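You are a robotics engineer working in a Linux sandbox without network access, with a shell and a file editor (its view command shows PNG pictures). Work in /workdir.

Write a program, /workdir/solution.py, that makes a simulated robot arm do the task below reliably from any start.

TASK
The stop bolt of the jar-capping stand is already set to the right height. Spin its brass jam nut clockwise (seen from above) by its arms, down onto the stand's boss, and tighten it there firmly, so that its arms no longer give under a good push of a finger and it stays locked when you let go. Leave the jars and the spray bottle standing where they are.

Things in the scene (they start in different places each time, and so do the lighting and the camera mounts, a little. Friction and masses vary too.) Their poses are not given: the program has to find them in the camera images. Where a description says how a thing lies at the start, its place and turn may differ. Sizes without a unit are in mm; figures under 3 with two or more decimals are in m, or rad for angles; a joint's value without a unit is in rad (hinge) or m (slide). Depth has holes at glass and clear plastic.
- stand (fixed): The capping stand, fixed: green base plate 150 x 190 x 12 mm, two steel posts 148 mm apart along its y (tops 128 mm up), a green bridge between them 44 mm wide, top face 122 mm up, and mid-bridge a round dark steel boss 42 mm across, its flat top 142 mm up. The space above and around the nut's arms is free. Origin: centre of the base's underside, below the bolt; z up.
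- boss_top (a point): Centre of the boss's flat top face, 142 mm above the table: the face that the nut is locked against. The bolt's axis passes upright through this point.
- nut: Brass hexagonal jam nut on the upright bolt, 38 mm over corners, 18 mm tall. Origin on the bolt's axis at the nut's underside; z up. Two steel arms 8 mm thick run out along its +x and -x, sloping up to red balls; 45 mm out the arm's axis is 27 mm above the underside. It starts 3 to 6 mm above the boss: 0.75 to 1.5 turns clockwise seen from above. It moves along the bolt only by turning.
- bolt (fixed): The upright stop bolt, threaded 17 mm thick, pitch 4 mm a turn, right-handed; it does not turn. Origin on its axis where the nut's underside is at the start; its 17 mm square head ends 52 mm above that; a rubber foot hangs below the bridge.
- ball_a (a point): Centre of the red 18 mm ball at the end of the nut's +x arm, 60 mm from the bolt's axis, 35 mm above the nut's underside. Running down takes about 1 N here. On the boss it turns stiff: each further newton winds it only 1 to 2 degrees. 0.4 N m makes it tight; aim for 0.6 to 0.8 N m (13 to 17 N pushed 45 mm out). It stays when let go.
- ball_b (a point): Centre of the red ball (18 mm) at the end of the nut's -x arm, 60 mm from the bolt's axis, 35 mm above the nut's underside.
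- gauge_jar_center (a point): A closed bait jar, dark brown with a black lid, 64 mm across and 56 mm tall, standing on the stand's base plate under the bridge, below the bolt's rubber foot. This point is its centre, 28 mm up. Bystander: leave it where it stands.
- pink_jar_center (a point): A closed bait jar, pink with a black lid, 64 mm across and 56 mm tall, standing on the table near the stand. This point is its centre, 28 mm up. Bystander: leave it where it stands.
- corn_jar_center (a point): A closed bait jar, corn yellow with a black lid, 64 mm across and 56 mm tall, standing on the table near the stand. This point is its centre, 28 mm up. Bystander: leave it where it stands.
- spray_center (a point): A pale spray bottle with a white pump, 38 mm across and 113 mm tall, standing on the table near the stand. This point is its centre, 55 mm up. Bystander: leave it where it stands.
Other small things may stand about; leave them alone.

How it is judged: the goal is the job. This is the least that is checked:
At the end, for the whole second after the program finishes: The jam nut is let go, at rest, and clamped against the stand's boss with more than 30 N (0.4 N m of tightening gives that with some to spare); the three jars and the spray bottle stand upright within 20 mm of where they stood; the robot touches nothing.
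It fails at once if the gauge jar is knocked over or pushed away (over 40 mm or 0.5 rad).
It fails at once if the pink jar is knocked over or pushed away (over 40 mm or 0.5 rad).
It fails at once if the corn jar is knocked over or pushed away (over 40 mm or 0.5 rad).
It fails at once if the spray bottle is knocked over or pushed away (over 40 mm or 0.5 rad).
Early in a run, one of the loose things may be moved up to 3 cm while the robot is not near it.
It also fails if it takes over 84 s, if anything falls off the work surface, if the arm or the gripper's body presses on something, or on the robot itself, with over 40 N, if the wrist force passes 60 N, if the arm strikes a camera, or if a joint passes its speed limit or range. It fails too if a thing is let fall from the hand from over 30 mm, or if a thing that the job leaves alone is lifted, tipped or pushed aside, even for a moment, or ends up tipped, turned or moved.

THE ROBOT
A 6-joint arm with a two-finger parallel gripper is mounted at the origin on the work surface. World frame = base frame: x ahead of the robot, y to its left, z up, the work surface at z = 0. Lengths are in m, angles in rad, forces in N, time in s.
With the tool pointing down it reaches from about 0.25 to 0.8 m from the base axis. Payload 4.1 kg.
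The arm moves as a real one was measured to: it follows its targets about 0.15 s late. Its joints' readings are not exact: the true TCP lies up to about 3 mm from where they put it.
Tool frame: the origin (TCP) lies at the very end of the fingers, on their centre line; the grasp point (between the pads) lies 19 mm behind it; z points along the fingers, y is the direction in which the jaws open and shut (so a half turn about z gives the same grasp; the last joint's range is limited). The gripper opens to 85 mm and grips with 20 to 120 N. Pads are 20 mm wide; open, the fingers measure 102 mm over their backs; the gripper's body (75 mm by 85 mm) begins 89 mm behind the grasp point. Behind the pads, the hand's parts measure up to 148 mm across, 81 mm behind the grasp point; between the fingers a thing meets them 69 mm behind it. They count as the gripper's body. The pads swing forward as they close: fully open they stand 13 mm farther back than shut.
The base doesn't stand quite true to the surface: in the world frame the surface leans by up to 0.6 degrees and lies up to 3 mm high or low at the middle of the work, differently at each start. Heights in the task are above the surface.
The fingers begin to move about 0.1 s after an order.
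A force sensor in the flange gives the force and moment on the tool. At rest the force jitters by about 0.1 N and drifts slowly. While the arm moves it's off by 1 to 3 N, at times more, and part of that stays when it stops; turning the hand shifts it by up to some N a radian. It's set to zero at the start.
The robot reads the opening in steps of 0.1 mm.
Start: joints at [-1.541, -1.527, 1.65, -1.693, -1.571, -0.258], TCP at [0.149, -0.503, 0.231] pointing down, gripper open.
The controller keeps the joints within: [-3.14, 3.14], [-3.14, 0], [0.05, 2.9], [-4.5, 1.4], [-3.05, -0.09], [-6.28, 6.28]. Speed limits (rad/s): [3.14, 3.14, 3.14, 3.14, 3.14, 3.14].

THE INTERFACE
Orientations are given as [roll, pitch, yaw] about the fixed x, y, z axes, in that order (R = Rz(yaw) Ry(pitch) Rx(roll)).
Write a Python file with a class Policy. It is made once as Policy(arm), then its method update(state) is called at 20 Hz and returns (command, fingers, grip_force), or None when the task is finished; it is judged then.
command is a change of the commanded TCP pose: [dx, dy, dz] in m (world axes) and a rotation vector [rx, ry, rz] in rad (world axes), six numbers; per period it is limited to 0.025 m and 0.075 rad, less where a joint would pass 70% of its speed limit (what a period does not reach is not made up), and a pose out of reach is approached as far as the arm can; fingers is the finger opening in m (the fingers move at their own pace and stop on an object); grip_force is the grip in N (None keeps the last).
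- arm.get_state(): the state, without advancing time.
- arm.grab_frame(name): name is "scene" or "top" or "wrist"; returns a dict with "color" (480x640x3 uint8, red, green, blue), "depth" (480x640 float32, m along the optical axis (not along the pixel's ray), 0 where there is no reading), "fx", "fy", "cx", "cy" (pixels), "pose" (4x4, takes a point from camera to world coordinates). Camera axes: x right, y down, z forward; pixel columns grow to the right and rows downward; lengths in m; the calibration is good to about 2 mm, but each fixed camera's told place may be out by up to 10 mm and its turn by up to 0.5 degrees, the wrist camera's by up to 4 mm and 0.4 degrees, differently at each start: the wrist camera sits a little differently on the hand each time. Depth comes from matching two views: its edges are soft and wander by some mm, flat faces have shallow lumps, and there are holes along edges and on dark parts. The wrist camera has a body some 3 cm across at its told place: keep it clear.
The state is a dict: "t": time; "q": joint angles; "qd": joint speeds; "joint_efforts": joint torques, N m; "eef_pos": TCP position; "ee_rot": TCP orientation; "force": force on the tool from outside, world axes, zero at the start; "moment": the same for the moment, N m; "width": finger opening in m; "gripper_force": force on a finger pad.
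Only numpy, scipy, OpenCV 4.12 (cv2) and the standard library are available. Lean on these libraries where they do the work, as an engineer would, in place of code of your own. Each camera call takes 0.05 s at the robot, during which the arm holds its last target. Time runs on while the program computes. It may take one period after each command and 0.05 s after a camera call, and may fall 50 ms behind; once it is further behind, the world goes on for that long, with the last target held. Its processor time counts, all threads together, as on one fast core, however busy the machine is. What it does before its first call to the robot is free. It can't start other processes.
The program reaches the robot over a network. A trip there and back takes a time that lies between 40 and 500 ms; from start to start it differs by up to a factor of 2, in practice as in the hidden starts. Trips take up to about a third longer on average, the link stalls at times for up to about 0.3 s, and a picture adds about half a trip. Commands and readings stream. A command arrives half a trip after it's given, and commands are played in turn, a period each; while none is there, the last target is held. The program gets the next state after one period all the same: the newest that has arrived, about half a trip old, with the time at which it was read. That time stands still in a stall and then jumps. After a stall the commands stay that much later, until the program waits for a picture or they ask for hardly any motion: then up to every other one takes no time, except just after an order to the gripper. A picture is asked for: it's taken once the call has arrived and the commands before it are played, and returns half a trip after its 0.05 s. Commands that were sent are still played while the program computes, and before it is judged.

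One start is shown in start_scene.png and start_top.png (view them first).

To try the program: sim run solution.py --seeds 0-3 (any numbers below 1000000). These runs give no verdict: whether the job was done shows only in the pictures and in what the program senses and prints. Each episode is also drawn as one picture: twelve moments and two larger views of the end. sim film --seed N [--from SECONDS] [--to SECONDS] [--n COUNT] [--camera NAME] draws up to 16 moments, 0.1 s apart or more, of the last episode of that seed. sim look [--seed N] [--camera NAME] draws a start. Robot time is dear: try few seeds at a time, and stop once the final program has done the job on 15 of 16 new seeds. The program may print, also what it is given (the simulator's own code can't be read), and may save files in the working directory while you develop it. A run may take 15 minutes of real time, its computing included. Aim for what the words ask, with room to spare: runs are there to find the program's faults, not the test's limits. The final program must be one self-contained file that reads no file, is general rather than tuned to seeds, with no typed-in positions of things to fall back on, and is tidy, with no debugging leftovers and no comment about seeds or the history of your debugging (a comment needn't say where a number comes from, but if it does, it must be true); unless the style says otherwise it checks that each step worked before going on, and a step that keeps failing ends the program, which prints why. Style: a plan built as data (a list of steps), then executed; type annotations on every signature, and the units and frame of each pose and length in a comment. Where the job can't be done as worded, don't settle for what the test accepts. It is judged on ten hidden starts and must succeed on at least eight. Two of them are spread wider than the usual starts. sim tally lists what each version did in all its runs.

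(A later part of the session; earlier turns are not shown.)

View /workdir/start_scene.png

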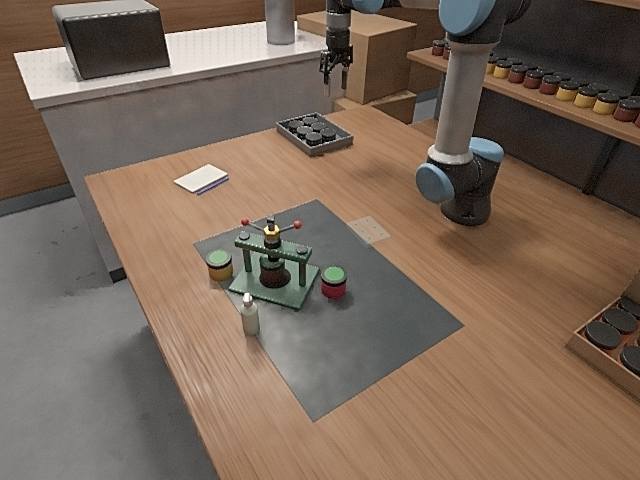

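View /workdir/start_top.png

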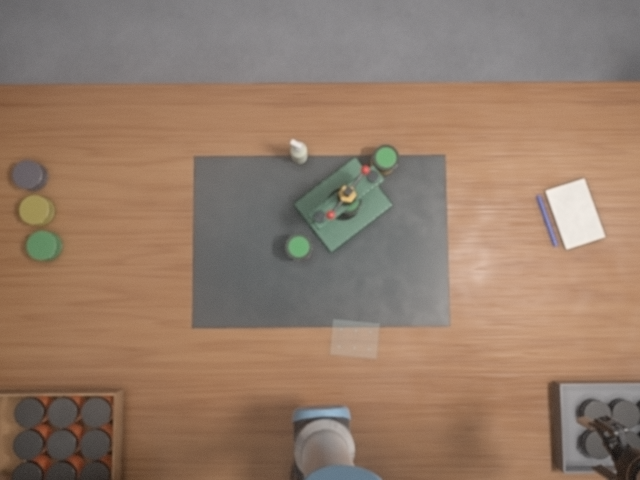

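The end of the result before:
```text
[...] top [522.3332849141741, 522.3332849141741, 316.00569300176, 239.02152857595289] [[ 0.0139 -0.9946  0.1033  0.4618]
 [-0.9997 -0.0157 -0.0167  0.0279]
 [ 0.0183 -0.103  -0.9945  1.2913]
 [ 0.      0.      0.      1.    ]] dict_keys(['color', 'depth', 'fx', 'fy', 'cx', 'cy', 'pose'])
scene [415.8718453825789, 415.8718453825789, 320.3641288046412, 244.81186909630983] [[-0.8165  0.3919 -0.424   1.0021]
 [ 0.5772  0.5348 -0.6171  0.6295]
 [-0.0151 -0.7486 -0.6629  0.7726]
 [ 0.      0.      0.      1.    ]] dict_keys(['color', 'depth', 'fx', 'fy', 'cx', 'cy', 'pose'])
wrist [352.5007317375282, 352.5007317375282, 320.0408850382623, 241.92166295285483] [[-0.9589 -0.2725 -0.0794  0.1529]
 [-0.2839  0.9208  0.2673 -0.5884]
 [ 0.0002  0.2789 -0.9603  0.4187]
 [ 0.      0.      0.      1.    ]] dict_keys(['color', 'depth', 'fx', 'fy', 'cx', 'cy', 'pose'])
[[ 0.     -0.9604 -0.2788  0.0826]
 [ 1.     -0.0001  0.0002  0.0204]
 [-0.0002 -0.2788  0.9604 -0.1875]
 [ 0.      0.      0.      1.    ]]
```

```bash
cd /workdir; cat > dev/v.py <<'E'
import pickle,glob,numpy as np,cv2
np.set_printoptions(precision=4,suppress=True,linewidth=200)
rows=[]
for f in sorted(glob.glob('dev/p_*.pkl')):
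    d=pickle.load(open(f,'rb')); row=[]
    for k in ('top','scene'):
        fr=d[k]; c=fr['color']; hsv=cv2.cvtColor(c,cv2.COLOR_RGB2HSV)
        r,g,b=[c[...,i].astype(float) for i in range(3)]
        red=(r-np.maximum(g,b))/(r+20)
        m=((red>0.4)&(np.abs(g-b)<0.35*(r-np.minimum(g,b)))).astype(np.uint8)
        n,l,s,ce=cv2.connectedComponentsWithStats(m)
        print(f[-8:],k,n)
        P=[]
        for i in range(1,n):
            if s[i,4]<6: continue
            z=fr['depth'][l==i]; z=z[z>0]
            ray=fr['pose'][:3,:3]@[(ce[i,0]-fr['cx'])/fr['fx'],(ce[i,1]-fr['cy'])/fr['fy'],1]
            o=fr['pose'][:3,3]
            p=o+ray*(0.181-o[2])/ray[2]
            if 0.2<p[0]<0.9 and abs(p[1])<0.5:
                print('  ',ce[i].round(1),s[i,2:],p,o+ray*np.median(z) if len(z) else None,np.median(hsv[l==i],0)); P.append(ce[i])
        u,v=np.median(P,0).astype(int)
        sl=np.s_[max(v-60,0):v+60,max(u-60,0):u+60]
        row+= [cv2.resize(c[sl][...,::-1],(300,300),interpolation=cv2.INTER_NEAREST),cv2.resize(np.dstack([m*255]*3)[sl],(300,300),interpolation=cv2.INTER_NEAREST)]
    rows.append(np.vstack(row))
cv2.imwrite('m.png',np.hstack(rows))
E
python3 dev/v.py
```

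View /workdir/m.png

```text
7442.pkl top 14
   [359.3 221.9] [ 4  4 10] [ 0.5908 -0.0629  0.181 ] [ 0.5913 -0.0632  0.1761] [  3.  132.  173.5]
   [396.2 265.2] [ 5  5 19] [ 0.5005 -0.1424  0.181 ] [ 0.5011 -0.145   0.1627] [  2. 132. 178.]
   [ 92.  388.9] [5 3 9] [0.2276 0.4887 0.181 ] [0.1946 0.5545 0.0265] [ 10. 191.  95.]
7442.pkl scene 60
   [311.5 183.8] [ 6  5 19] [ 0.5069 -0.1284  0.181 ] [ 0.4916 -0.1517  0.1625] [  4. 144. 168.]
   [300.1 212.6] [ 8  7 30] [ 0.5962 -0.045   0.181 ] [ 0.5783 -0.0747  0.1545] [  3.  140.5 170. ]
   [328.6 295.1] [ 22  16 234] [0.6919 0.1992 0.181 ] [0.6082 0.084  0.0181] [176.  159.5 178. ]
4438.pkl top 16
   [326.6 194.9] [ 4  6 17] [ 0.6731 -0.0124  0.181 ] [ 0.6757 -0.0129  0.1676] [  1. 128. 152.]
   [343.  248.5] [ 3  4 10] [ 0.5576 -0.0487  0.181 ] [ 0.5582 -0.0492  0.1739] [  2.  130.5 152.5]
   [ 75.2 402.6] [ 8  6 26] [0.2316 0.499  0.181 ] [0.2013 0.561  0.0349] [  8.5 193.   73.5]
4438.pkl scene 70
   [317.8 209.6] [ 6  4 13] [ 0.5557 -0.0277  0.181 ] [ 0.5392 -0.0522  0.159 ] [  1. 128. 154.]
   [285.4 235.3] [ 6  5 21] [0.6676 0.0072 0.181 ] [ 0.657  -0.0124  0.1624] [  2. 133. 163.]
   [263.5 250.6] [ 21  17 218] [0.7314 0.0224 0.181 ] [ 0.6518 -0.1561  0.007 ] [176. 162. 148.]
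8059.pkl top 12
   [206.8 265.7] [ 6  5 24] [0.5143 0.2573 0.181 ] None [  1.  128.5 201. ]
   [214. 323.] [ 5  5 17] [0.3943 0.2422 0.181 ] [0.3927 0.2477 0.1536] [  3. 133. 210.]
8059.pkl scene 146
   [440.4 242.2] [ 8  8 43] [0.4095 0.2321 0.181 ] [0.3975 0.2245 0.1696] [  3. 162. 152.]
   [404.1 270.3] [ 7  7 35] [0.5292 0.2478 0.181 ] [0.5231 0.2431 0.1737] [  2. 156. 140.]
   [351.3 286.2] [ 7  5 12] [0.6377 0.2215 0.181 ] [0.5456 0.1227 0.0373] [ 89. 212.  33.]
   [342.6 293.8] [ 22  13 208] [0.6624 0.2268 0.181 ] [0.5607 0.1114 0.0106] [176. 174.  86.]
6218.pkl top 14
   [309.5 215. ] [ 6  5 26] [0.6255 0.0189 0.181 ] [0.6261 0.019  0.1766] [  2.  130.5 217. ]
   [363.7 236.4] [ 6  6 28] [ 0.5791 -0.0938  0.181 ] [ 0.5794 -0.0941  0.1781] [  1.  129.5 198. ]
   [ 74.9 409.5] [ 6  6 23] [0.2323 0.4985 0.181 ] [0.1997 0.5662 0.0328] [  9. 178. 114.]
6218.pkl scene 72
   [291.3 199.3] [ 4  5 14] [ 0.5623 -0.104   0.181 ] None [  3.  139.5 144. ]
   [299.9 230.9] [ 6  5 19] [0.6093 0.0096 0.181 ] [0.6117 0.0135 0.1849] [  2. 137. 158.]
   [248.6 257. ] [11  6 12] [0.7449 0.0213 0.181 ] [ 0.6926 -0.1091  0.0481] [ 90.5 158.   63.5]
   [246.3 263.5] [ 21  13 169] [0.7578 0.036  0.181 ] [ 0.7002 -0.1118  0.0266] [177. 149. 146.]
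9117.pkl top 13
   [339.5 228.5] [ 6  4 20] [ 0.5943 -0.0235  0.181 ] [ 0.5971 -0.0242  0.1576] [  2.  133.5 178. ]
   [369.9 275.6] [ 5  4 17] [ 0.4946 -0.0882  0.181 ] [ 0.4951 -0.0895  0.1665] [  2. 135. 187.]
9117.pkl scene 142
   [307.7 192.7] [ 6  5 18] [ 0.4896 -0.1042  0.181 ] [ 0.4877 -0.1068  0.1789] [  5.  177.5 100. ]
   [283.4 227.8] [ 19  15 127] [ 0.6202 -0.0172  0.181 ] [ 0.5249 -0.181   0.0349] [  2. 142.  83.]
6484.pkl top 16
   [329.6 165. ] [ 6  7 31] [ 0.7179 -0.0218  0.181 ] [ 0.7245 -0.0229  0.1528] [  1. 131. 168.]
   [332.9 219.8] [ 5  6 23] [ 0.6004 -0.0264  0.181 ] [ 0.6052 -0.028   0.1437] [  2. 132. 173.]
6484.pkl scene 73
   [305.3 221.8] [ 6  5 19] [ 0.605  -0.0309  0.181 ] [ 0.5989 -0.041   0.1716] [  1. 137. 159.]
   [259.4 241.4] [ 6  6 27] [ 0.7252 -0.0239  0.181 ] [ 0.7209 -0.0339  0.1716] [  1. 132. 174.]
   [225.5 289.7] [ 24  19 285] [0.843  0.0682 0.181 ] [ 0.8028 -0.076   0.0227] [177. 159. 157.]
```

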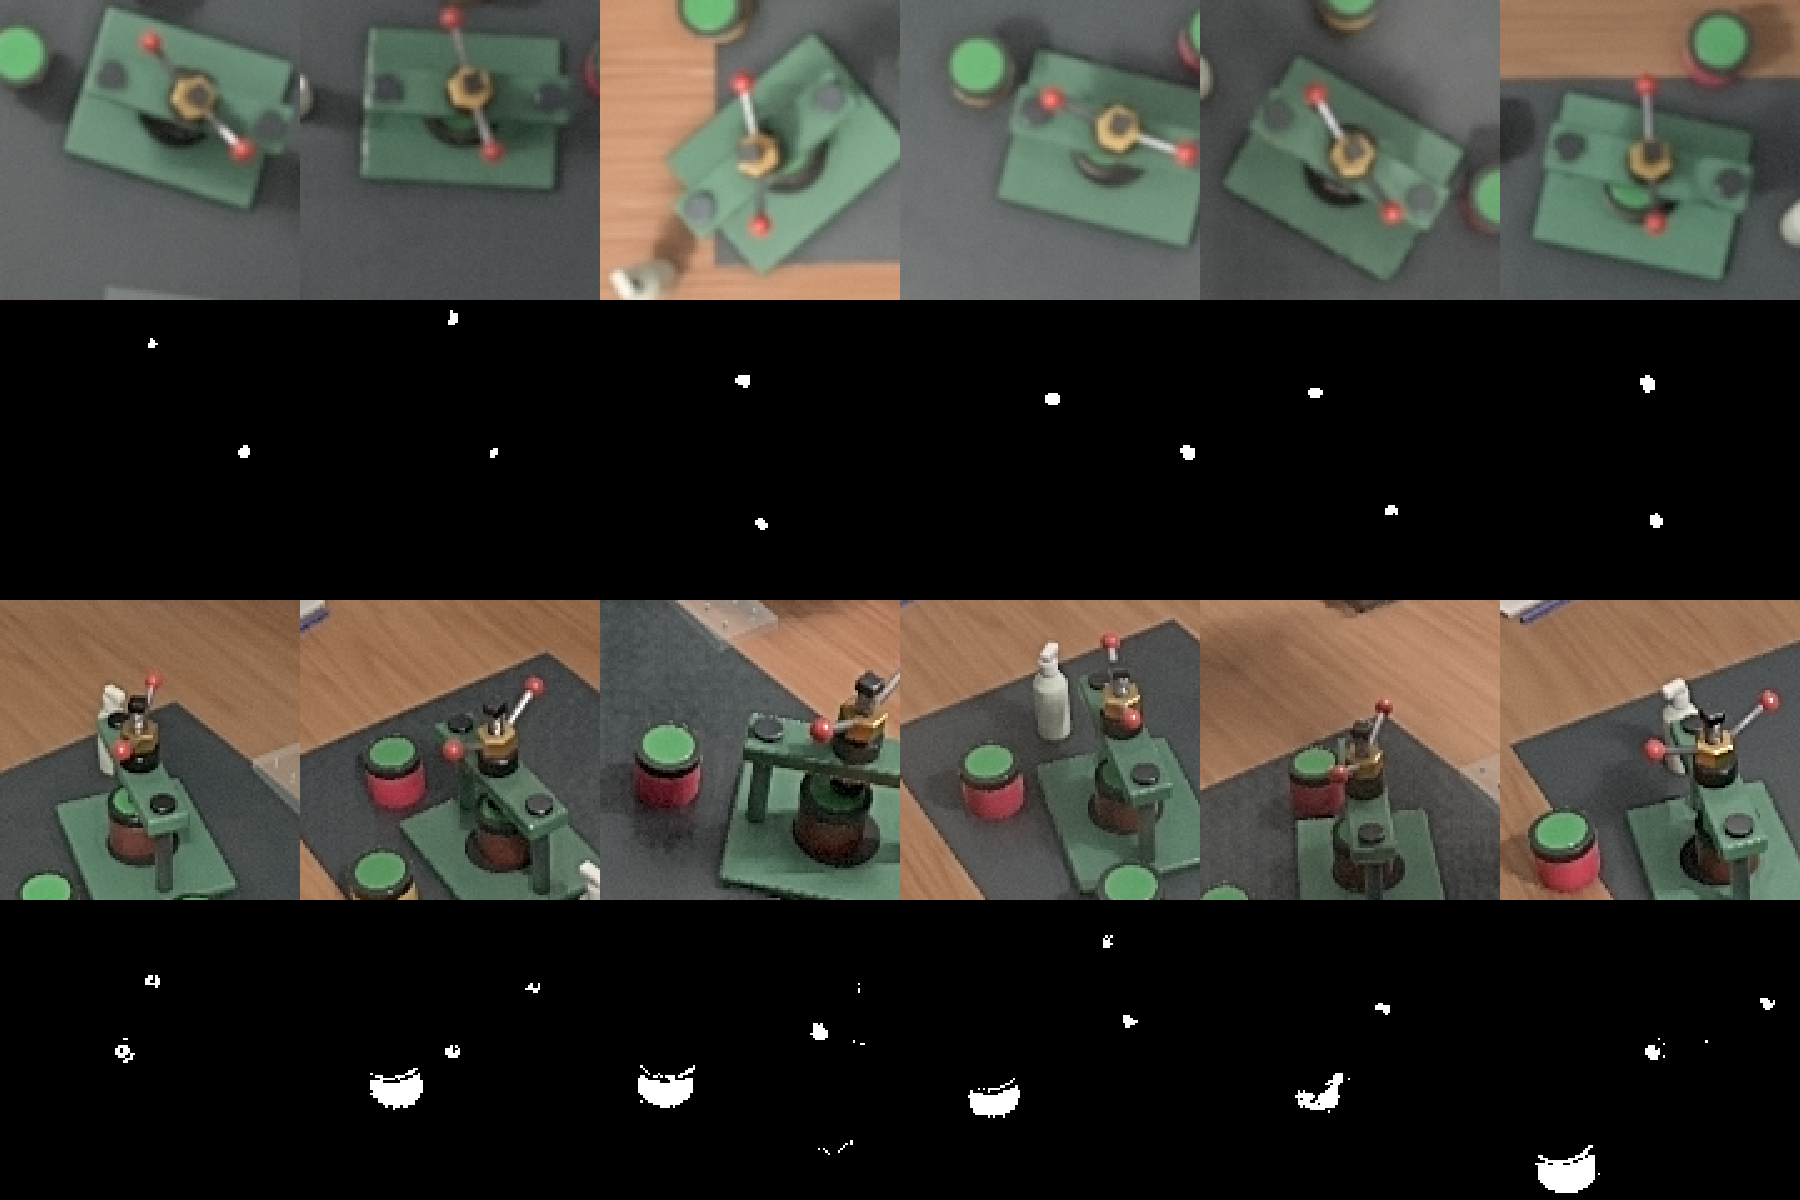

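```bash
cd /workdir; cat > dev/probe2.py <<'E'
import numpy as np, pickle, time, cv2, itertools
def find(fr):
    r,g,b=cv2.split(fr['color'].astype(np.float32))
    m=(((r-np.maximum(g,b))/(r+20)>0.4)&(np.abs(g-b)<0.35*(r-np.minimum(g,b)))).astype(np.uint8)
    n,l,s,ce=cv2.connectedComponentsWithStats(m);P=[]
    for i in range(1,n):
        if s[i,4]<6: continue
        ray=fr['pose'][:3,:3]@[(ce[i,0]-fr['cx'])/fr['fx'],(ce[i,1]-fr['cy'])/fr['fy'],1];o=fr['pose'][:3,3]
        p=o+ray*(0.181-o[2])/ray[2]
        if p[0]>0.28:P.append(p)
    a,b=min(itertools.combinations(P,2),key=lambda x:abs(np.linalg.norm(x[0]-x[1])-0.12))
    return (a+b)/2,np.arctan2(*(a-b)[1::-1])
class Policy:
    def __init__(s, arm): s.arm=arm; s.g=s.run(); s.log=[]
    def update(s, st):
        s.st=st; c=next(s.g,None)
        if c is None: return None
        s.log.append(np.r_[st['t'],s.p,st['eef_pos'],st['q'][0]-st['q'][5],st['force'],st['moment']])
        return c,0.085,None
    def go(s,p,w=1.2):
        a=s.p.copy();n=int(max(np.linalg.norm((p-a)[:3])/0.25,abs(p[3]-a[3])/w*1.5)*20)+5
        for i in range(1,n+1):
            u=i/n;u=u*u*(3-2*u);q=a+(p-a)*u;d=q-s.p;s.p=q
            yield np.r_[d[:3],0,0,d[3]]
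        for i in range(20): yield np.zeros(6)
    def run(s):
        st=s.st;s.p=np.r_[st['eef_pos'],st['q'][0]-st['q'][5]]
        c,a=find(s.arm.grab_frame('top'));out=[]
        q1=np.arctan2(c[1],c[0])-np.arcsin(0.1333/np.hypot(*c[:2]))
        y=a+np.pi*np.floor((q1+6.0-a)/np.pi)
        for yy in (y-np.pi,y):
            yield from s.go(np.r_[c[:2],0.25,yy],1.4)
            out.append((s.arm.grab_frame('wrist'),s.st)); print(s.st['t'],s.p,s.st['eef_pos'],s.st['q'],s.st['ee_rot'])
        yield from s.go(np.r_[c[:2],0.25,y-5],1.0)
        pickle.dump((out,np.array(s.log)),open(f"/workdir/dev/w_{time.time_ns()}.pkl","wb"))
E
sim run dev/probe2.py --seeds 3-5
cat > dev/plot.py <<'E'
import numpy as np,cv2
def plot(t,series,W=1500,H=170):
    ims=[]
    for name,ys in series:
        ys=np.atleast_2d(np.array(ys).T) if np.ndim(ys)>1 else np.array([ys])
        im=np.full((H,W,3),255,np.uint8);lo,hi=ys.min(),ys.max()+1e-9
        X=lambda x:(x-t[0])/(t[-1]-t[0])*(W-80)+70
        for x in np.arange(np.ceil(t[0]),t[-1],1 if t[-1]-t[0]<25 else 2):
            cv2.line(im,(int(X(x)),0),(int(X(x)),H),(230,230,230));cv2.putText(im,f"{x:.0f}",(int(X(x)),H-2),0,0.35,(0,0,0))
        for v in np.linspace(lo,hi,5):
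            yy=int(H-15-(v-lo)/(hi-lo)*(H-25));cv2.line(im,(70,yy),(W,yy),(220,220,220));cv2.putText(im,f"{v:.3f}",(2,yy+4),0,0.4,(0,0,0))
        for y,c in zip(ys,[(0,0,220),(0,150,0),(220,0,0)]):
            cv2.polylines(im,[np.c_[X(t),H-15-(y-lo)/(hi-lo)*(H-25)].astype(np.int32)],False,c)
        cv2.putText(im,name,(80,20),0,0.6,(0,0,0));ims.append(im)
    return np.vstack(ims)
E
cat > dev/v2.py <<'E'
import pickle,glob,numpy as np,cv2
from plot import plot
A=[];B=[]
for f in sorted(glob.glob('dev/w_*.pkl')):
    o,L=pickle.load(open(f,'rb'))
    A.append(np.vstack([x[0]['color'][...,::-1] for x in o]+[cv2.applyColorMap(np.clip((o[1][0]['depth']-0.15)/0.35*255,0,255).astype(np.uint8),2)]))
    B.append(plot(L[:,0],[('yaw',L[:,[4,8]]),('F',L[:,9:12]),('Mxy',L[:,12:14]),('Mz',L[:,14])],W=640,H=220))
cv2.imwrite('m.png',np.hstack(A));cv2.imwrite('m2.png',np.hstack(B))
E
python3 dev/v2.py
```

View /workdir/m.png

View /workdir/m2.png

```text
seed 3: ran (19.02 s)
  peaks (forces smoothed over 0.04 s; joint_speed as a share of its limit): {'wrist_N': 0.6, 'joint_speed': 0.41}
  printed:
    3.6667 [ 0.54561072 -0.1026086   0.25        0.7218114 ] [ 0.54559195 -0.10260959  0.24998523] [-0.429636 -1.458348  1.52676  -1.639128 -1.570872 -1.151436] [-3.14155010e+00  1.01823257e-04  7.21800005e-01]
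    8.55 [ 0.54561072 -0.1026086   0.25        3.86340405] [ 0.54559924 -0.10262095  0.25000008] [-0.429732 -1.458456  1.52688  -1.639284 -1.570728 -4.293096] [-3.14156231e+00  8.83304262e-05 -2.41982130e+00]
seed 4: ran (19.32 s)
  peaks (forces smoothed over 0.04 s; joint_speed as a share of its limit): {'wrist_N': 0.64, 'joint_speed': 0.41}
  printed:
    3.7917 [ 0.54443432 -0.05581319  0.25        0.57591556] [ 0.54442618 -0.0558144   0.24999533] [-0.349488 -1.477416  1.547928 -1.641216 -1.57086  -0.925404] [-3.14155720e+00  1.06401887e-04  5.75916005e-01]
    8.8333 [ 0.54443432 -0.05581319  0.25        3.71750821] [ 0.54443171 -0.05581373  0.25000798] [-0.34956  -1.477548  1.548084 -1.641408 -1.570728 -4.067076] [-3.14157329e+00  1.00100603e-04 -2.56566930e+00]
seed 5: ran (20.21 s)
  peaks (forces smoothed over 0.04 s; joint_speed as a share of its limit): {'wrist_N': 0.51, 'joint_speed': 0.41}
  printed:
    4.5083 [ 0.65916884 -0.02409045  0.25        0.03850345] [ 0.65915698 -0.02409977  0.25000397] [-0.241116 -1.200336  1.201944 -1.572324 -1.570812 -0.279588] [-3.14158555e+00  8.15328149e-05  3.84720009e-02]
    9.5167 [ 0.65916884 -0.02409045  0.25        3.18009611] [ 0.65916227 -0.02407367  0.25000298] [-0.241092 -1.20048   1.202196 -1.572624 -1.570776 -3.421164] [-3.14158138e+00  1.12946410e-04 -3.10311331e+00]
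seed 3 drawn, picture: /workdir/pics/film_9_3.png
seed 4 drawn, picture: /workdir/pics/film_9_4.png
seed 5 drawn, picture: /workdir/pics/film_9_5.png
3 run
```

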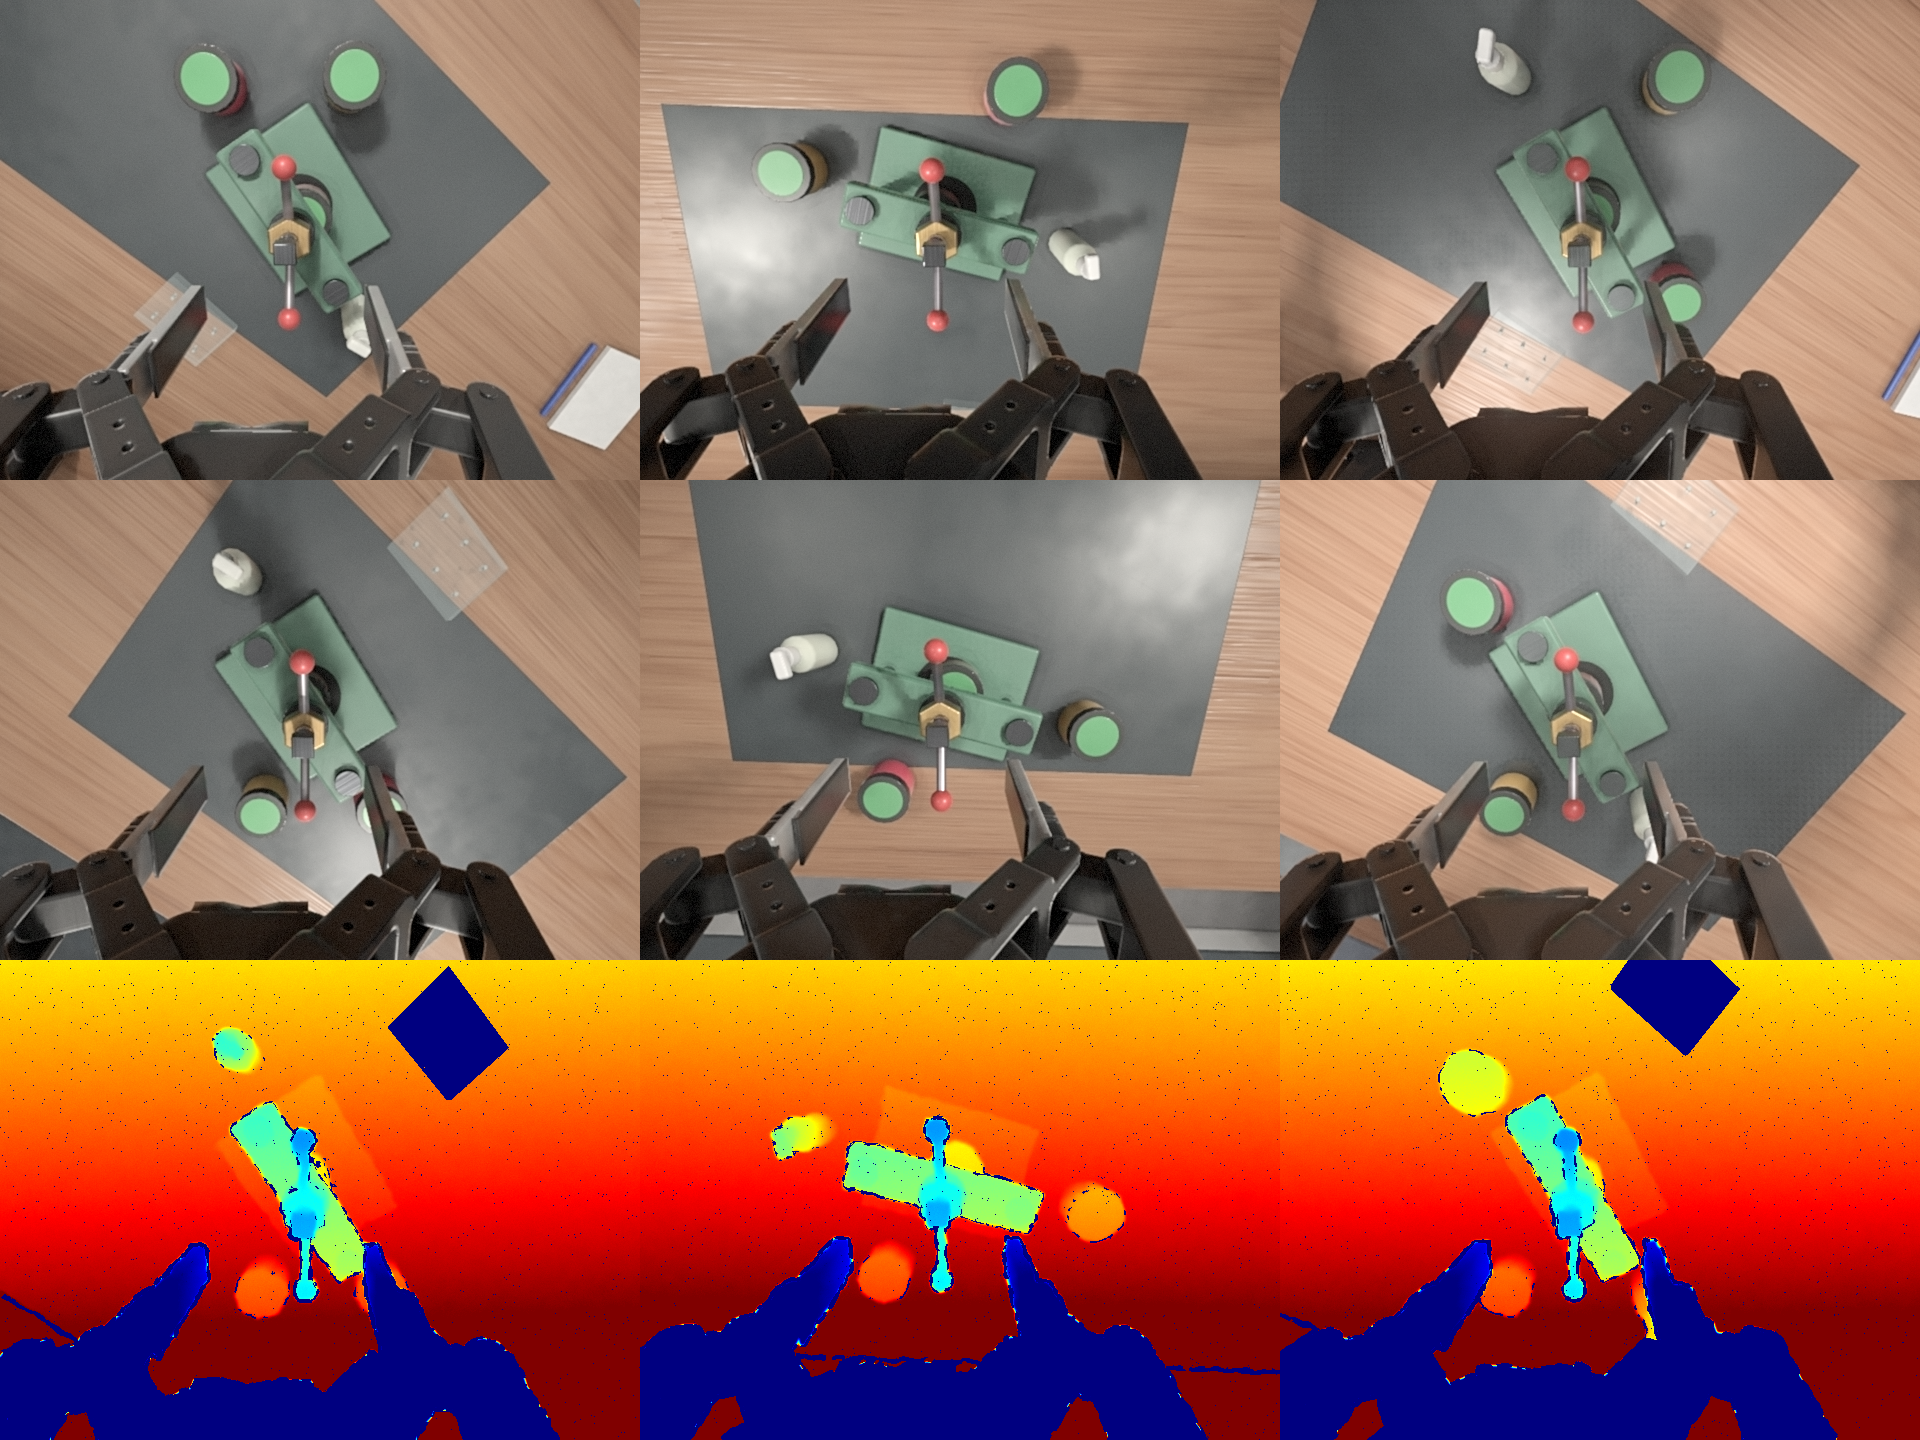

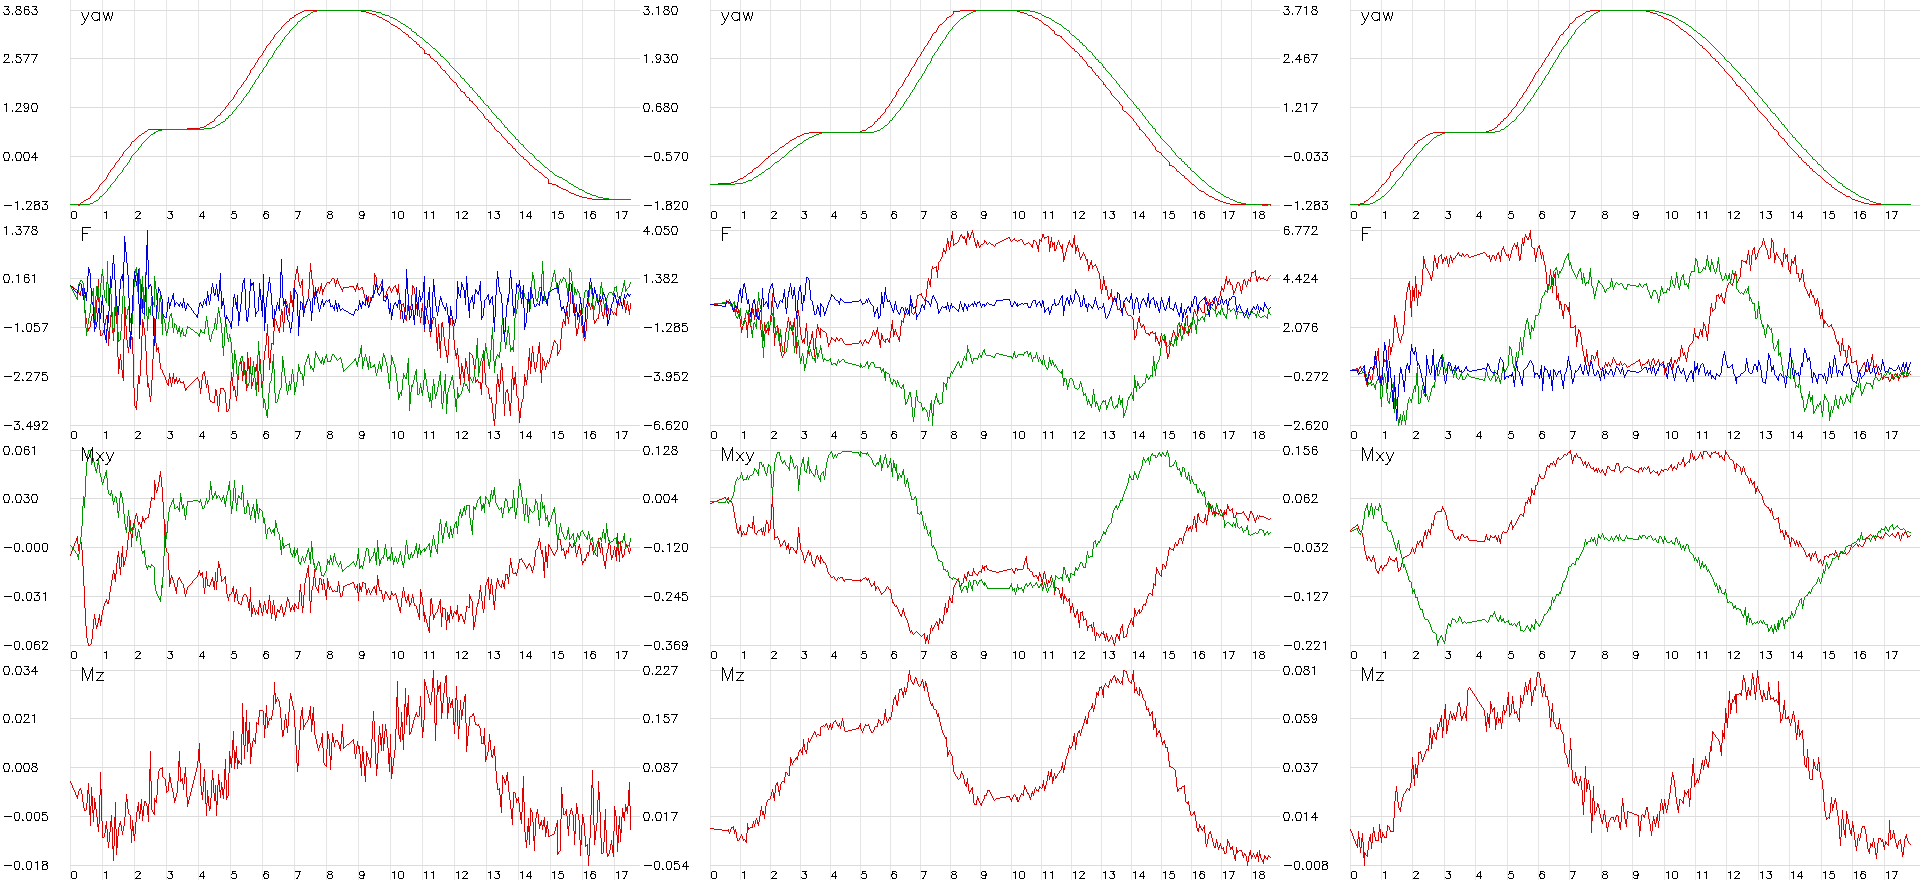

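```bash
cd /workdir; cat > solution.py <<'E'
"""Run the capping stand's jam nut down onto its boss and tighten it.

The hand points down on the bolt's axis with its fingers partly open, one on either side
of the nut. Turning the wrist pushes both arms of the nut as a couple, so the wrist
sensor's moment about the vertical is the torque on the nut.

Units are m, rad, s, N and N m. Positions are in the world frame unless noted. A hand pose
is [x, y, z, yaw] of the TCP with the tool pointing down. Its yaw is about world z and is
not wrapped (first joint minus last joint); clockwise from above is falling yaw.
"""
from __future__ import annotations

from dataclasses import dataclass
from itertools import combinations, cycle
from typing import Any, Callable, Generator, Optional

import cv2
import numpy as np

Motion = Generator[np.ndarray, None, Any]  # yields one six-number command per period

# The nut
BALL_RADIUS = 0.009        # m
BALL_SPAN = 0.120          # m, between the balls' centres
BALL_RISE = 0.035          # m, balls' centres above the nut's underside
BALL_HEIGHT = 0.1815       # m, world z of the balls' centres at the start, nominal
LOW_HEIGHT = 0.10          # m, world z: red things below this are not the balls
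PITCH = 0.004              # m per turn
SURELY_FREE = 4.2          # rad that the nut runs before it can meet the boss
LONGEST_RUN = 12.0         # rad of nut turn after which the boss is overdue

# The robot
PERIOD = 0.05              # s
SHOULDER_OFFSET = 0.1333   # m, sideways offset of the TCP from the first joint's plane
WRIST_RANGE = 6.15         # rad, either way, used of the last joint's range
TRAVEL_SPEED = 0.35        # m/s, peak
INSERT_SPEED = 0.05        # m/s, peak
TURN_SPEED = 1.45          # rad/s, peak
OPEN_WIDTH = 0.085         # m
WORK_WIDTH = 0.060         # m: the fingers pass between the hexagon and the balls
GRIP_FORCE = 120.0         # N, holds the fingers at their opening
HOVER_HEIGHT = 0.250       # m, world z of the TCP, clear of the bolt's head
WORK_HEIGHT = 0.002        # m, TCP above the nut's underside (the tips are 6 mm higher)
CONTACT_LAG = 0.48         # rad from the jaws' line to the arms' line while pushing
FIRST_GAP = np.pi / 2 - CONTACT_LAG  # rad of free turn after entering across the arms

# Turning. A lead is how far the commanded yaw may be ahead of the last yaw read: it bounds
# the overshoot in torque however late the readings come.
FAST_LEAD, FAST_SPEED = 0.50, 1.0      # rad, rad/s: while the boss is still far
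SEEK_LEAD, SEEK_SPEED = 0.14, 0.45     # rad, rad/s: while the boss may come
TIGHT_LEAD, TIGHT_SPEED = 0.04, 0.12   # rad, rad/s: on the boss
TIGHTEN_ROOM = 0.65        # rad of wrist range kept for tightening
RELEASE_TURN = 0.12        # rad back that unloads the fingers
EXIT_TURN = 0.35           # rad back before the fingers are drawn out
SEAT_SPAN = 0.40           # rad of turn over which a rise in torque is measured
SEAT_RISE = 0.25           # N m of rise that means the nut has met the boss
TIGHT_TORQUE = 0.65        # N m at which tightening stops; the lead adds a little
LEAST_TORQUE = 0.60        # N m, least accepted
PROOF_TORQUE = 0.40        # N m at which the test push stops; the lead adds a little
INSERT_FORCE = 10.0        # N of change that means the fingers have landed on something
TURN_FORCE = 40.0          # N at which turning is given up


class StepFailed(Exception):
    """A step's check did not hold; the message says why."""


@dataclass(frozen=True)
class Step:
    """One step of the plan. After a failure the plan resumes `go_back` steps earlier."""
    name: str
    action: Callable[[], Motion]
    go_back: int = 0
    attempts: int = 3


@dataclass(frozen=True)
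class Nut:
    """The nut as seen: the point midway between its balls, and the line of its arms."""
    centre: np.ndarray  # m, world xyz
    angle: float        # rad about world z, up to a half turn


def nearest_half_turn(angle: float, near: float) -> float:
    """The angle closest to `near` that differs from `angle` by whole half turns (rad)."""
    return angle + np.pi * round((near - angle) / np.pi)


def pixel_rays(frame: dict, u: Any, v: Any) -> np.ndarray:
    """World-axes rays through pixels (u, v), each 1 m long along the optical axis."""
    x, y = (u - frame["cx"]) / frame["fx"], (v - frame["cy"]) / frame["fy"]
    return np.stack([x, y, np.ones_like(x)], axis=-1) @ frame["pose"][:3, :3].T


def find_nut(frame: dict) -> Nut:
    """Find two raised red balls, the right way apart, with the nut between them."""
    eye = frame["pose"][:3, 3]  # m, world
    depth = frame["depth"]
    rows, cols = np.indices(depth.shape, dtype=np.float32)
    height = np.where(depth > 0, eye[2] + depth * pixel_rays(frame, cols, rows)[..., 2], np.nan)

    # Depth edges wander, so only what is well inside a low region is ruled out.
    low = cv2.medianBlur((height < LOW_HEIGHT).astype(np.uint8), 5)
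    low = cv2.erode(low, np.ones((5, 5), np.uint8))
    r, g, b = cv2.split(cv2.GaussianBlur(frame["color"].astype(np.float32), (3, 3), 0))
    red = ((r - 2 * g + b) > 0.12 * (r + g + b + 30)) & (r > 1.3 * b) & (low == 0)

    balls = []  # (pixel, offset from the camera in m along world axes at BALL_HEIGHT)
    for contour in cv2.findContours(red.astype(np.uint8), cv2.RETR_EXTERNAL,
                                    cv2.CHAIN_APPROX_SIMPLE)[0]:
        blob = cv2.moments(cv2.convexHull(contour))
        if blob["m00"] < 4:
            continue
        pixel = np.array([blob["m10"], blob["m01"]]) / blob["m00"]
        ray = pixel_rays(frame, *pixel)
        if ray[2] > -0.2:
            continue
        distance = (BALL_HEIGHT - eye[2]) / ray[2]  # m along the optical axis
        radius = (np.sqrt(blob["m00"] / np.pi) + 0.5) * distance / frame["fx"]  # m
        if 0.5 * BALL_RADIUS < radius < 1.5 * BALL_RADIUS:
            balls.append((pixel, ray * distance))

    pairs = []
    for (pixel_a, a), (pixel_b, b) in combinations(balls, 2):
        span = np.linalg.norm(a - b)
        if abs(span - BALL_SPAN) > 0.1 * BALL_SPAN:
            continue
        u, v = np.round((pixel_a + pixel_b) / 2).astype(int)
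        reach = int(np.linalg.norm(pixel_a - pixel_b) / 6) + 1
        middle = height[max(v - reach, 0):v + reach, max(u - reach, 0):u + reach]
        if np.mean(np.abs(middle - BALL_HEIGHT) < 0.05) > 0.1:
            pairs.append((abs(span - BALL_SPAN), span, a, b))
    if not pairs:
        raise StepFailed("the nut's two red balls are not to be seen")
    _, span, a, b = min(pairs, key=lambda pair: pair[0])

    # From close by, the balls' known span gives their range better than the nominal height.
    scale = BALL_SPAN / span if np.linalg.norm(a) < 4 * BALL_SPAN else 1.0
    return Nut(eye + scale * (a + b) / 2, float(np.arctan2(a[1] - b[1], a[0] - b[0])))


class Hand:
    """The commanded hand pose, the newest readings, and the basic motions."""

    def __init__(self, state: dict) -> None:
        self.state = state
        self.target = self.pose  # [x, y, z, yaw], m and rad, world
        self.width = OPEN_WIDTH  # m

    @property
    def pose(self) -> np.ndarray:
        """Measured [x, y, z, yaw], m and rad, world."""
        return np.array([*self.state["eef_pos"], self.state["q"][0] - self.state["q"][5]])

    @property
    def force(self) -> np.ndarray:
        """N on the tool, world axes."""
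        return np.asarray(self.state["force"])

    @property
    def torque(self) -> float:
        """N m resisting a clockwise turn. Its zero shifts as the hand turns."""
        return float(self.state["moment"][2])

    def command(self, pose: np.ndarray) -> np.ndarray:
        """The command that takes the target to `pose` ([x, y, z, yaw], m and rad, world)."""
        change, self.target = pose - self.target, pose
        return np.array([*change[:3], 0.0, 0.0, change[3]])

    def wait_for(self, done: Callable[[], bool], failure: str, timeout: float = 3.0) -> Motion:
        """Hold the target until `done`, for at most `timeout` s."""
        for _ in range(round(timeout / PERIOD)):
            yield np.zeros(6)
            if done():
                return
        raise StepFailed(failure)

    def settle(self) -> Motion:
        """Wait until the hand stands still at its target."""
        def arrived() -> bool:
            error = self.pose - self.target
            return (np.linalg.norm(error[:3]) < 0.002 and abs(error[3]) < 0.02
                    and np.abs(self.state["qd"]).max() < 0.02)
        yield from self.wait_for(arrived, "the hand did not reach its target")

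    def mean_torque(self) -> Motion:
        """Return the torque (N m) at rest, averaged over a few periods."""
        readings = []
        for _ in range(5):
            yield np.zeros(6)
            readings.append(self.torque)
        return float(np.mean(readings))

    def set_width(self, width: float) -> Motion:
        """Bring the fingers to an opening of `width` m."""
        self.width = width
        yield from self.wait_for(lambda: abs(self.state["width"] - width) < 0.002,
                                 "the fingers did not reach their opening")

    def move(self, goal: np.ndarray, speed: float = TRAVEL_SPEED,
             force_limit: float = np.inf) -> Motion:
        """Go to `goal` ([x, y, z, yaw], m and rad, world) on an arc about the robot's base."""
        def polar(pose: np.ndarray) -> np.ndarray:
            return np.array([np.hypot(*pose[:2]), np.arctan2(pose[1], pose[0]), *pose[2:]])
        start, force = polar(self.target), self.force
        change = polar(goal) - start
        length = np.linalg.norm(change[:3] * [1.0, start[0] + max(change[0], 0.0), 1.0])  # m
        cruise = max(length / speed, abs(change[3]) / TURN_SPEED) / PERIOD  # periods
        pace = np.convolve(np.ones(int(cruise) + 1), np.ones(7))  # ramps up, holds, ramps down
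        for share in np.cumsum(pace) / pace.sum():
            if np.linalg.norm(self.force - force) > force_limit:
                raise StepFailed("the fingers ran into something")
            radius, bearing, z, yaw = start + share * change
            yield self.command(np.array([radius * np.cos(bearing), radius * np.sin(bearing), z, yaw]))
        yield from self.settle()
        if np.linalg.norm(self.force - force) > force_limit:
            raise StepFailed("the fingers rest on something")

    def turn_back(self, angle: float) -> Motion:
        """Turn anticlockwise by `angle` rad, away from the nut's arms."""
        yield from self.move(self.target + [0.0, 0.0, 0.0, angle])

    def rise(self) -> Motion:
        """Go straight up to the hover height."""
        yield from self.move(np.array([*self.target[:2], HOVER_HEIGHT, self.target[3]]))

    def screw(self, end: float, lead: float, speed: float, done: Callable[[], bool]) -> Motion:
        """Turn clockwise towards yaw `end` (rad), sinking with the thread.

        Returns True as soon as `done` holds, or False once `end` has been commanded.
        """
        stalled = 0.0  # s
        while self.target[3] > end + 1e-6:
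            if done():
                return True
            if np.linalg.norm(self.force) > TURN_FORCE:
                raise StepFailed("the side load on the fingers is too high")
            turn = np.clip(self.target[3] - max(end, self.pose[3] - lead), 0.0, speed * PERIOD)
            stalled = stalled + PERIOD if turn < 1e-4 else 0.0
            if stalled > 3.0:
                raise StepFailed("the wrist does not follow")
            yield self.command(self.target - turn * np.array([0.0, 0.0, PITCH / (2 * np.pi), 1.0]))
        return False


class SeatDetector:
    """Tells the steep rise in torque at the boss from the sensor's slow shift with yaw."""

    def __init__(self, hand: Hand) -> None:
        self.hand = hand
        self.yaws: list[float] = []     # rad, world
        self.torques: list[float] = []  # N m

    def __call__(self) -> bool:
        self.yaws.append(self.hand.pose[3])
        self.torques.append(self.hand.torque)
        behind = np.array(self.yaws) - self.yaws[-1]
        earlier = np.array(self.torques)[behind < SEAT_SPAN][:5]
        return bool(min(self.torques[-2:]) - np.median(earlier) > SEAT_RISE)


class Policy:
    """Builds the plan and plays it, one command per period."""

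    def __init__(self, arm: Any) -> None:
        self.arm = arm
        self.hand = Hand(arm.get_state())
        self.cameras = cycle(("top", "scene"))
        self.nut: Optional[Nut] = None
        self.turned = 0.0     # rad that the nut has been turned so far
        self.push_yaw = 0.0   # rad, world: the hand's yaw at which the fingers meet the arms
        self.zero = 0.0       # N m read with the fingers just clear of the arms
        self.plan = [
            Step("find the nut", self.find, attempts=4),
            Step("measure the nut from above", self.measure, go_back=1),
            Step("straddle the nut", self.straddle, go_back=1),
            Step("run the nut down", self.run_down),
            Step("tighten the nut", self.tighten, go_back=1),
            Step("test the lock", self.test_lock, go_back=1),
            Step("let go", self.let_go),
        ]
        self.commands = self.execute()

    def update(self, state: dict) -> Optional[tuple[np.ndarray, float, float]]:
        self.hand.state = state
        command = next(self.commands, None)
        return None if command is None else (command, self.hand.width, GRIP_FORCE)

    def execute(self) -> Motion:
        """Play the plan; a step that keeps failing ends it with the hand drawn clear."""
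        failures = [0] * len(self.plan)
        index = 0
        while index < len(self.plan):
            step = self.plan[index]
            try:
                yield from step.action()
                index += 1
            except StepFailed as error:
                failures[index] += 1
                print(f"'{step.name}' failed: {error}")
                if failures[index] == step.attempts:
                    print(f"Giving up after {step.attempts} attempts.")
                    yield from self.abandon()
                    return
                index -= step.go_back
        print(f"Done: the nut is locked after {self.turned / (2 * np.pi):.2f} turns.")

    # Steps

    def find(self) -> Motion:
        """Get the nut's rough place from a fixed camera."""
        yield from self.hand.settle()
        self.nut = find_nut(self.arm.grab_frame(next(self.cameras)))

    def measure(self) -> Motion:
        """Average two wrist views half a turn apart, cancelling the camera's sideways error."""
        self.hand.width = OPEN_WIDTH
        wound_back = self.base_angle() + WRIST_RANGE - 0.1  # rad, the greatest yaw
        yaw = nearest_half_turn(self.nut.angle, wound_back - np.pi / 2)
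        views = []
        for view_yaw in (yaw - np.pi, yaw):
            yield from self.hand.move(np.array([*self.nut.centre[:2], HOVER_HEIGHT, view_yaw]))
            self.nut = find_nut(self.arm.grab_frame("wrist"))
            views.append(self.nut)
        angles = [nearest_half_turn(view.angle, yaw) for view in views]
        if np.linalg.norm(views[0].centre - views[1].centre) > 0.018 or np.ptp(angles) > 0.1:
            raise StepFailed("the two wrist views disagree")
        self.nut = Nut((views[0].centre + views[1].centre) / 2, float(np.mean(angles)))
        self.push_yaw = self.nut.angle - FIRST_GAP

    def straddle(self) -> Motion:
        """Lower the fingers on either side of the nut, across its arms."""
        yield from self.enter(self.hand.target[3])

    def run_down(self) -> Motion:
        """Spin the nut until it meets the boss, taking a new hold if the wrist runs out."""
        hand = self.hand
        while True:
            seated = SeatDetector(hand)
            end = self.base_angle() - WRIST_RANGE + TIGHTEN_ROOM  # rad, yaw
            free_end = max(end, self.push_yaw - (SURELY_FREE - self.turned))
            if ((yield from self.drive(free_end, FAST_LEAD, FAST_SPEED, seated))
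                    or (yield from self.drive(end, SEEK_LEAD, SEEK_SPEED, seated))):
                yield from hand.settle()
                return
            if self.turned > LONGEST_RUN:
                raise StepFailed("the nut has not met the boss")
            yield from self.take_new_hold()

    def tighten(self) -> Motion:
        """Wind the nut up to the wanted torque, measured against the unloaded sensor."""
        hand = self.hand
        yield from self.release()
        yield from self.push(TIGHT_TORQUE, self.base_angle() - WRIST_RANGE)
        peak = yield from self.peak_torque()
        yield from self.release()
        print(f"Tightened with {peak - self.zero:.2f} N m.")
        if peak - self.zero < LEAST_TORQUE:
            raise StepFailed("the torque fell short")

    def test_lock(self) -> Motion:
        """Push the arms again: they must hold without being turned any further."""
        yield from self.push(PROOF_TORQUE, self.push_yaw - TIGHT_LEAD)
        yield from self.hand.settle()

    def let_go(self) -> Motion:
        """Back off the arms and draw the fingers out."""
        yield from self.leave()
        print(f"Let go; the hand is {1000 * (self.hand.pose[2] - self.nut.centre[2]):.0f} mm above the balls.")

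    # Parts of steps

    def base_angle(self) -> float:
        """The first joint's angle (rad) with the hand over the nut."""
        x, y = self.nut.centre[:2]
        return float(np.arctan2(y, x) - np.arcsin(SHOULDER_OFFSET / np.hypot(x, y)))

    def enter(self, yaw: float) -> Motion:
        """Go down the bolt's axis from the hover height at `yaw` (rad); back up if blocked."""
        hand = self.hand
        x, y, z = self.nut.centre
        underside = z - BALL_RISE - PITCH * self.turned / (2 * np.pi)  # m, world z
        hand.width = WORK_WIDTH
        yield from hand.move(np.array([x, y, HOVER_HEIGHT - 0.03, yaw]))
        yield from hand.set_width(WORK_WIDTH)
        try:
            yield from hand.move(np.array([x, y, underside + WORK_HEIGHT, yaw]),
                                 INSERT_SPEED, INSERT_FORCE)
        except StepFailed:
            yield from hand.rise()
            raise

    def leave(self) -> Motion:
        """Turn clear of the arms and go up to the hover height."""
        yield from self.hand.turn_back(EXIT_TURN)
        yield from self.hand.rise()

    def take_new_hold(self) -> Motion:
        """Come out, wind the wrist back half a turn, and go in again behind the other arms."""
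        yield from self.leave()
        yield from self.hand.turn_back(np.pi)
        self.push_yaw += np.pi
        yield from self.enter(self.hand.target[3])

    def drive(self, end: float, lead: float, speed: float, done: Callable[[], bool]) -> Motion:
        """Like Hand.screw, and keeps count of how far the nut has been turned."""
        try:
            return (yield from self.hand.screw(end, lead, speed, done))
        finally:
            advance = max(self.push_yaw - self.hand.target[3], 0.0)
            self.turned += advance
            self.push_yaw -= advance

    def release(self) -> Motion:
        """Unload the fingers and take the sensor's zero there."""
        yield from self.hand.turn_back(self.push_yaw + RELEASE_TURN - self.hand.target[3])
        self.zero = yield from self.hand.mean_torque()

    def push(self, torque: float, end: float) -> Motion:
        """Turn slowly until the arms resist with `torque` (N m), no further than yaw `end`."""
        end = max(end, self.push_yaw - TIGHTEN_ROOM)
        if not (yield from self.drive(end, TIGHT_LEAD, TIGHT_SPEED,
                                      lambda: self.hand.torque - self.zero > torque)):
            raise StepFailed("the arms gave way")

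    def peak_torque(self) -> Motion:
        """Return the greatest torque (N m) read while the hand comes to rest."""
        readings = [self.hand.torque]
        for command in self.hand.settle():
            yield command
            readings.append(self.hand.torque)
        return max(readings)

    def abandon(self) -> Motion:
        """Draw the fingers out if they are down at the nut."""
        if self.nut is not None and self.hand.target[2] < self.nut.centre[2]:
            try:
                yield from self.leave()
            except StepFailed as error:
                print(f"Could not draw the hand clear: {error}")
E
cat > dev/tv.py <<'E'
import sys;sys.path.insert(0,'.')
import pickle,glob,numpy as np,time
from solution import *
np.set_printoptions(precision=4,suppress=True)
def f(fr):
    try:
        t=time.process_time();n=find_nut(fr);return n.centre,round(n.angle%np.pi,3),round(time.process_time()-t,3)
    except StepFailed as e: return str(e)
for p in sorted(glob.glob('dev/p_*.pkl')):
    d=pickle.load(open(p,'rb'));print(f(d['top']),f(d['scene']))
for p in sorted(glob.glob('dev/w_*.pkl')):
    o,L=pickle.load(open(p,'rb'));print([f(x[0]) for x in o])
E
python3 dev/tv.py
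cat > dev/mk.sh <<'E'
# builds a logging copy of the solution
cp solution.py dev/logged.py
cat >> dev/logged.py <<'P'

import pickle,time
_P=Policy
class Policy(_P):
    def __init__(s,arm):
        s.log=[];s.frames=[]
        class A:
            def get_state(_): return arm.get_state()
            def grab_frame(_,n):
                f=arm.grab_frame(n);s.frames.append((n,f));return f
        super().__init__(A())
        def wrap(st):
            def a():
                yield from st.action()
                print(f"  {s.hand.state['t']:.1f} {st.name} turned {s.turned:.2f} q6 {s.hand.state['q'][5]:.2f}", s.nut.centre.round(4) if 'measure' in st.name else '')
            return Step(st.name,a,st.go_back,st.attempts)
        s.plan=[wrap(x) for x in s.plan]
    def update(s,st):
        r=super().update(st)
        s.log.append(np.r_[st['t'],s.hand.target,s.hand.pose,st['force'],st['moment'],st['width'],st['gripper_force']])
        if r is None:
            s.arm.grab_frame('wrist')
            pickle.dump((s.frames,np.array(s.log)),open(f"/workdir/dev/r_{s.nut.centre[0]:.3f}_{s.nut.centre[1]:.3f}.pkl","wb"))
        return r
P
E
cat > dev/v3.py <<'E'
import pickle,glob,numpy as np,cv2,sys,os
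from plot import plot
fs=sorted(glob.glob('dev/r_*.pkl'),key=os.path.getmtime)[-int(sys.argv[1]):]
B=[]
for f in fs:
    o,L=pickle.load(open(f,'rb'));print(f)
    if len(sys.argv)>2: L=L[L[:,0]>L[-1,0]-float(sys.argv[2])]
    B.append(plot(L[:,0],[('yaw',L[:,[4,8]]),('z',L[:,[3,7]]),('F',L[:,9:12]),('Mz',L[:,14]),('width',L[:,15]),('gf',L[:,16])],W=1900//len(fs),H=200))
cv2.imwrite('m2.png',np.hstack(B))
E
```

```text
(array([ 0.5466, -0.1016,  0.1815]), 0.718, 0.042) (array([ 0.5506, -0.0869,  0.1815]), 0.747, 0.034)
(array([ 0.6171, -0.0294,  0.1815]), 0.308, 0.033) (array([ 0.6108, -0.0109,  0.1815]), 0.315, 0.035)
(array([0.4539, 0.2506, 0.1815]), 0.127, 0.038) (array([0.467 , 0.2399, 0.1815]), 0.124, 0.032)
(array([ 0.6012, -0.0368,  0.1815]), 1.185, 0.028) (array([ 0.5835, -0.0465,  0.1815]), 1.174, 0.024)
(array([ 0.5433, -0.0562,  0.1815]), 0.573, 0.032) (array([-0.8007,  0.137 ,  0.1815]), 0.532, 0.031)
(array([ 0.6586, -0.0229,  0.1815]), 0.041, 0.039) (array([ 0.6626, -0.0287,  0.1815]), 0.056, 0.035)
[(array([ 0.5447, -0.0964,  0.1805]), 0.728, 0.04), (array([ 0.5459, -0.0922,  0.1804]), 0.723, 0.034)]
[(array([ 0.6601, -0.025 ,  0.1785]), 0.052, 0.025), (array([ 0.6582, -0.0202,  0.1792]), 0.055, 0.026)]
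[(array([ 0.5496, -0.059 ,  0.1841]), 0.595, 0.033), (array([ 0.55  , -0.0552,  0.1835]), 0.596, 0.038)]
```

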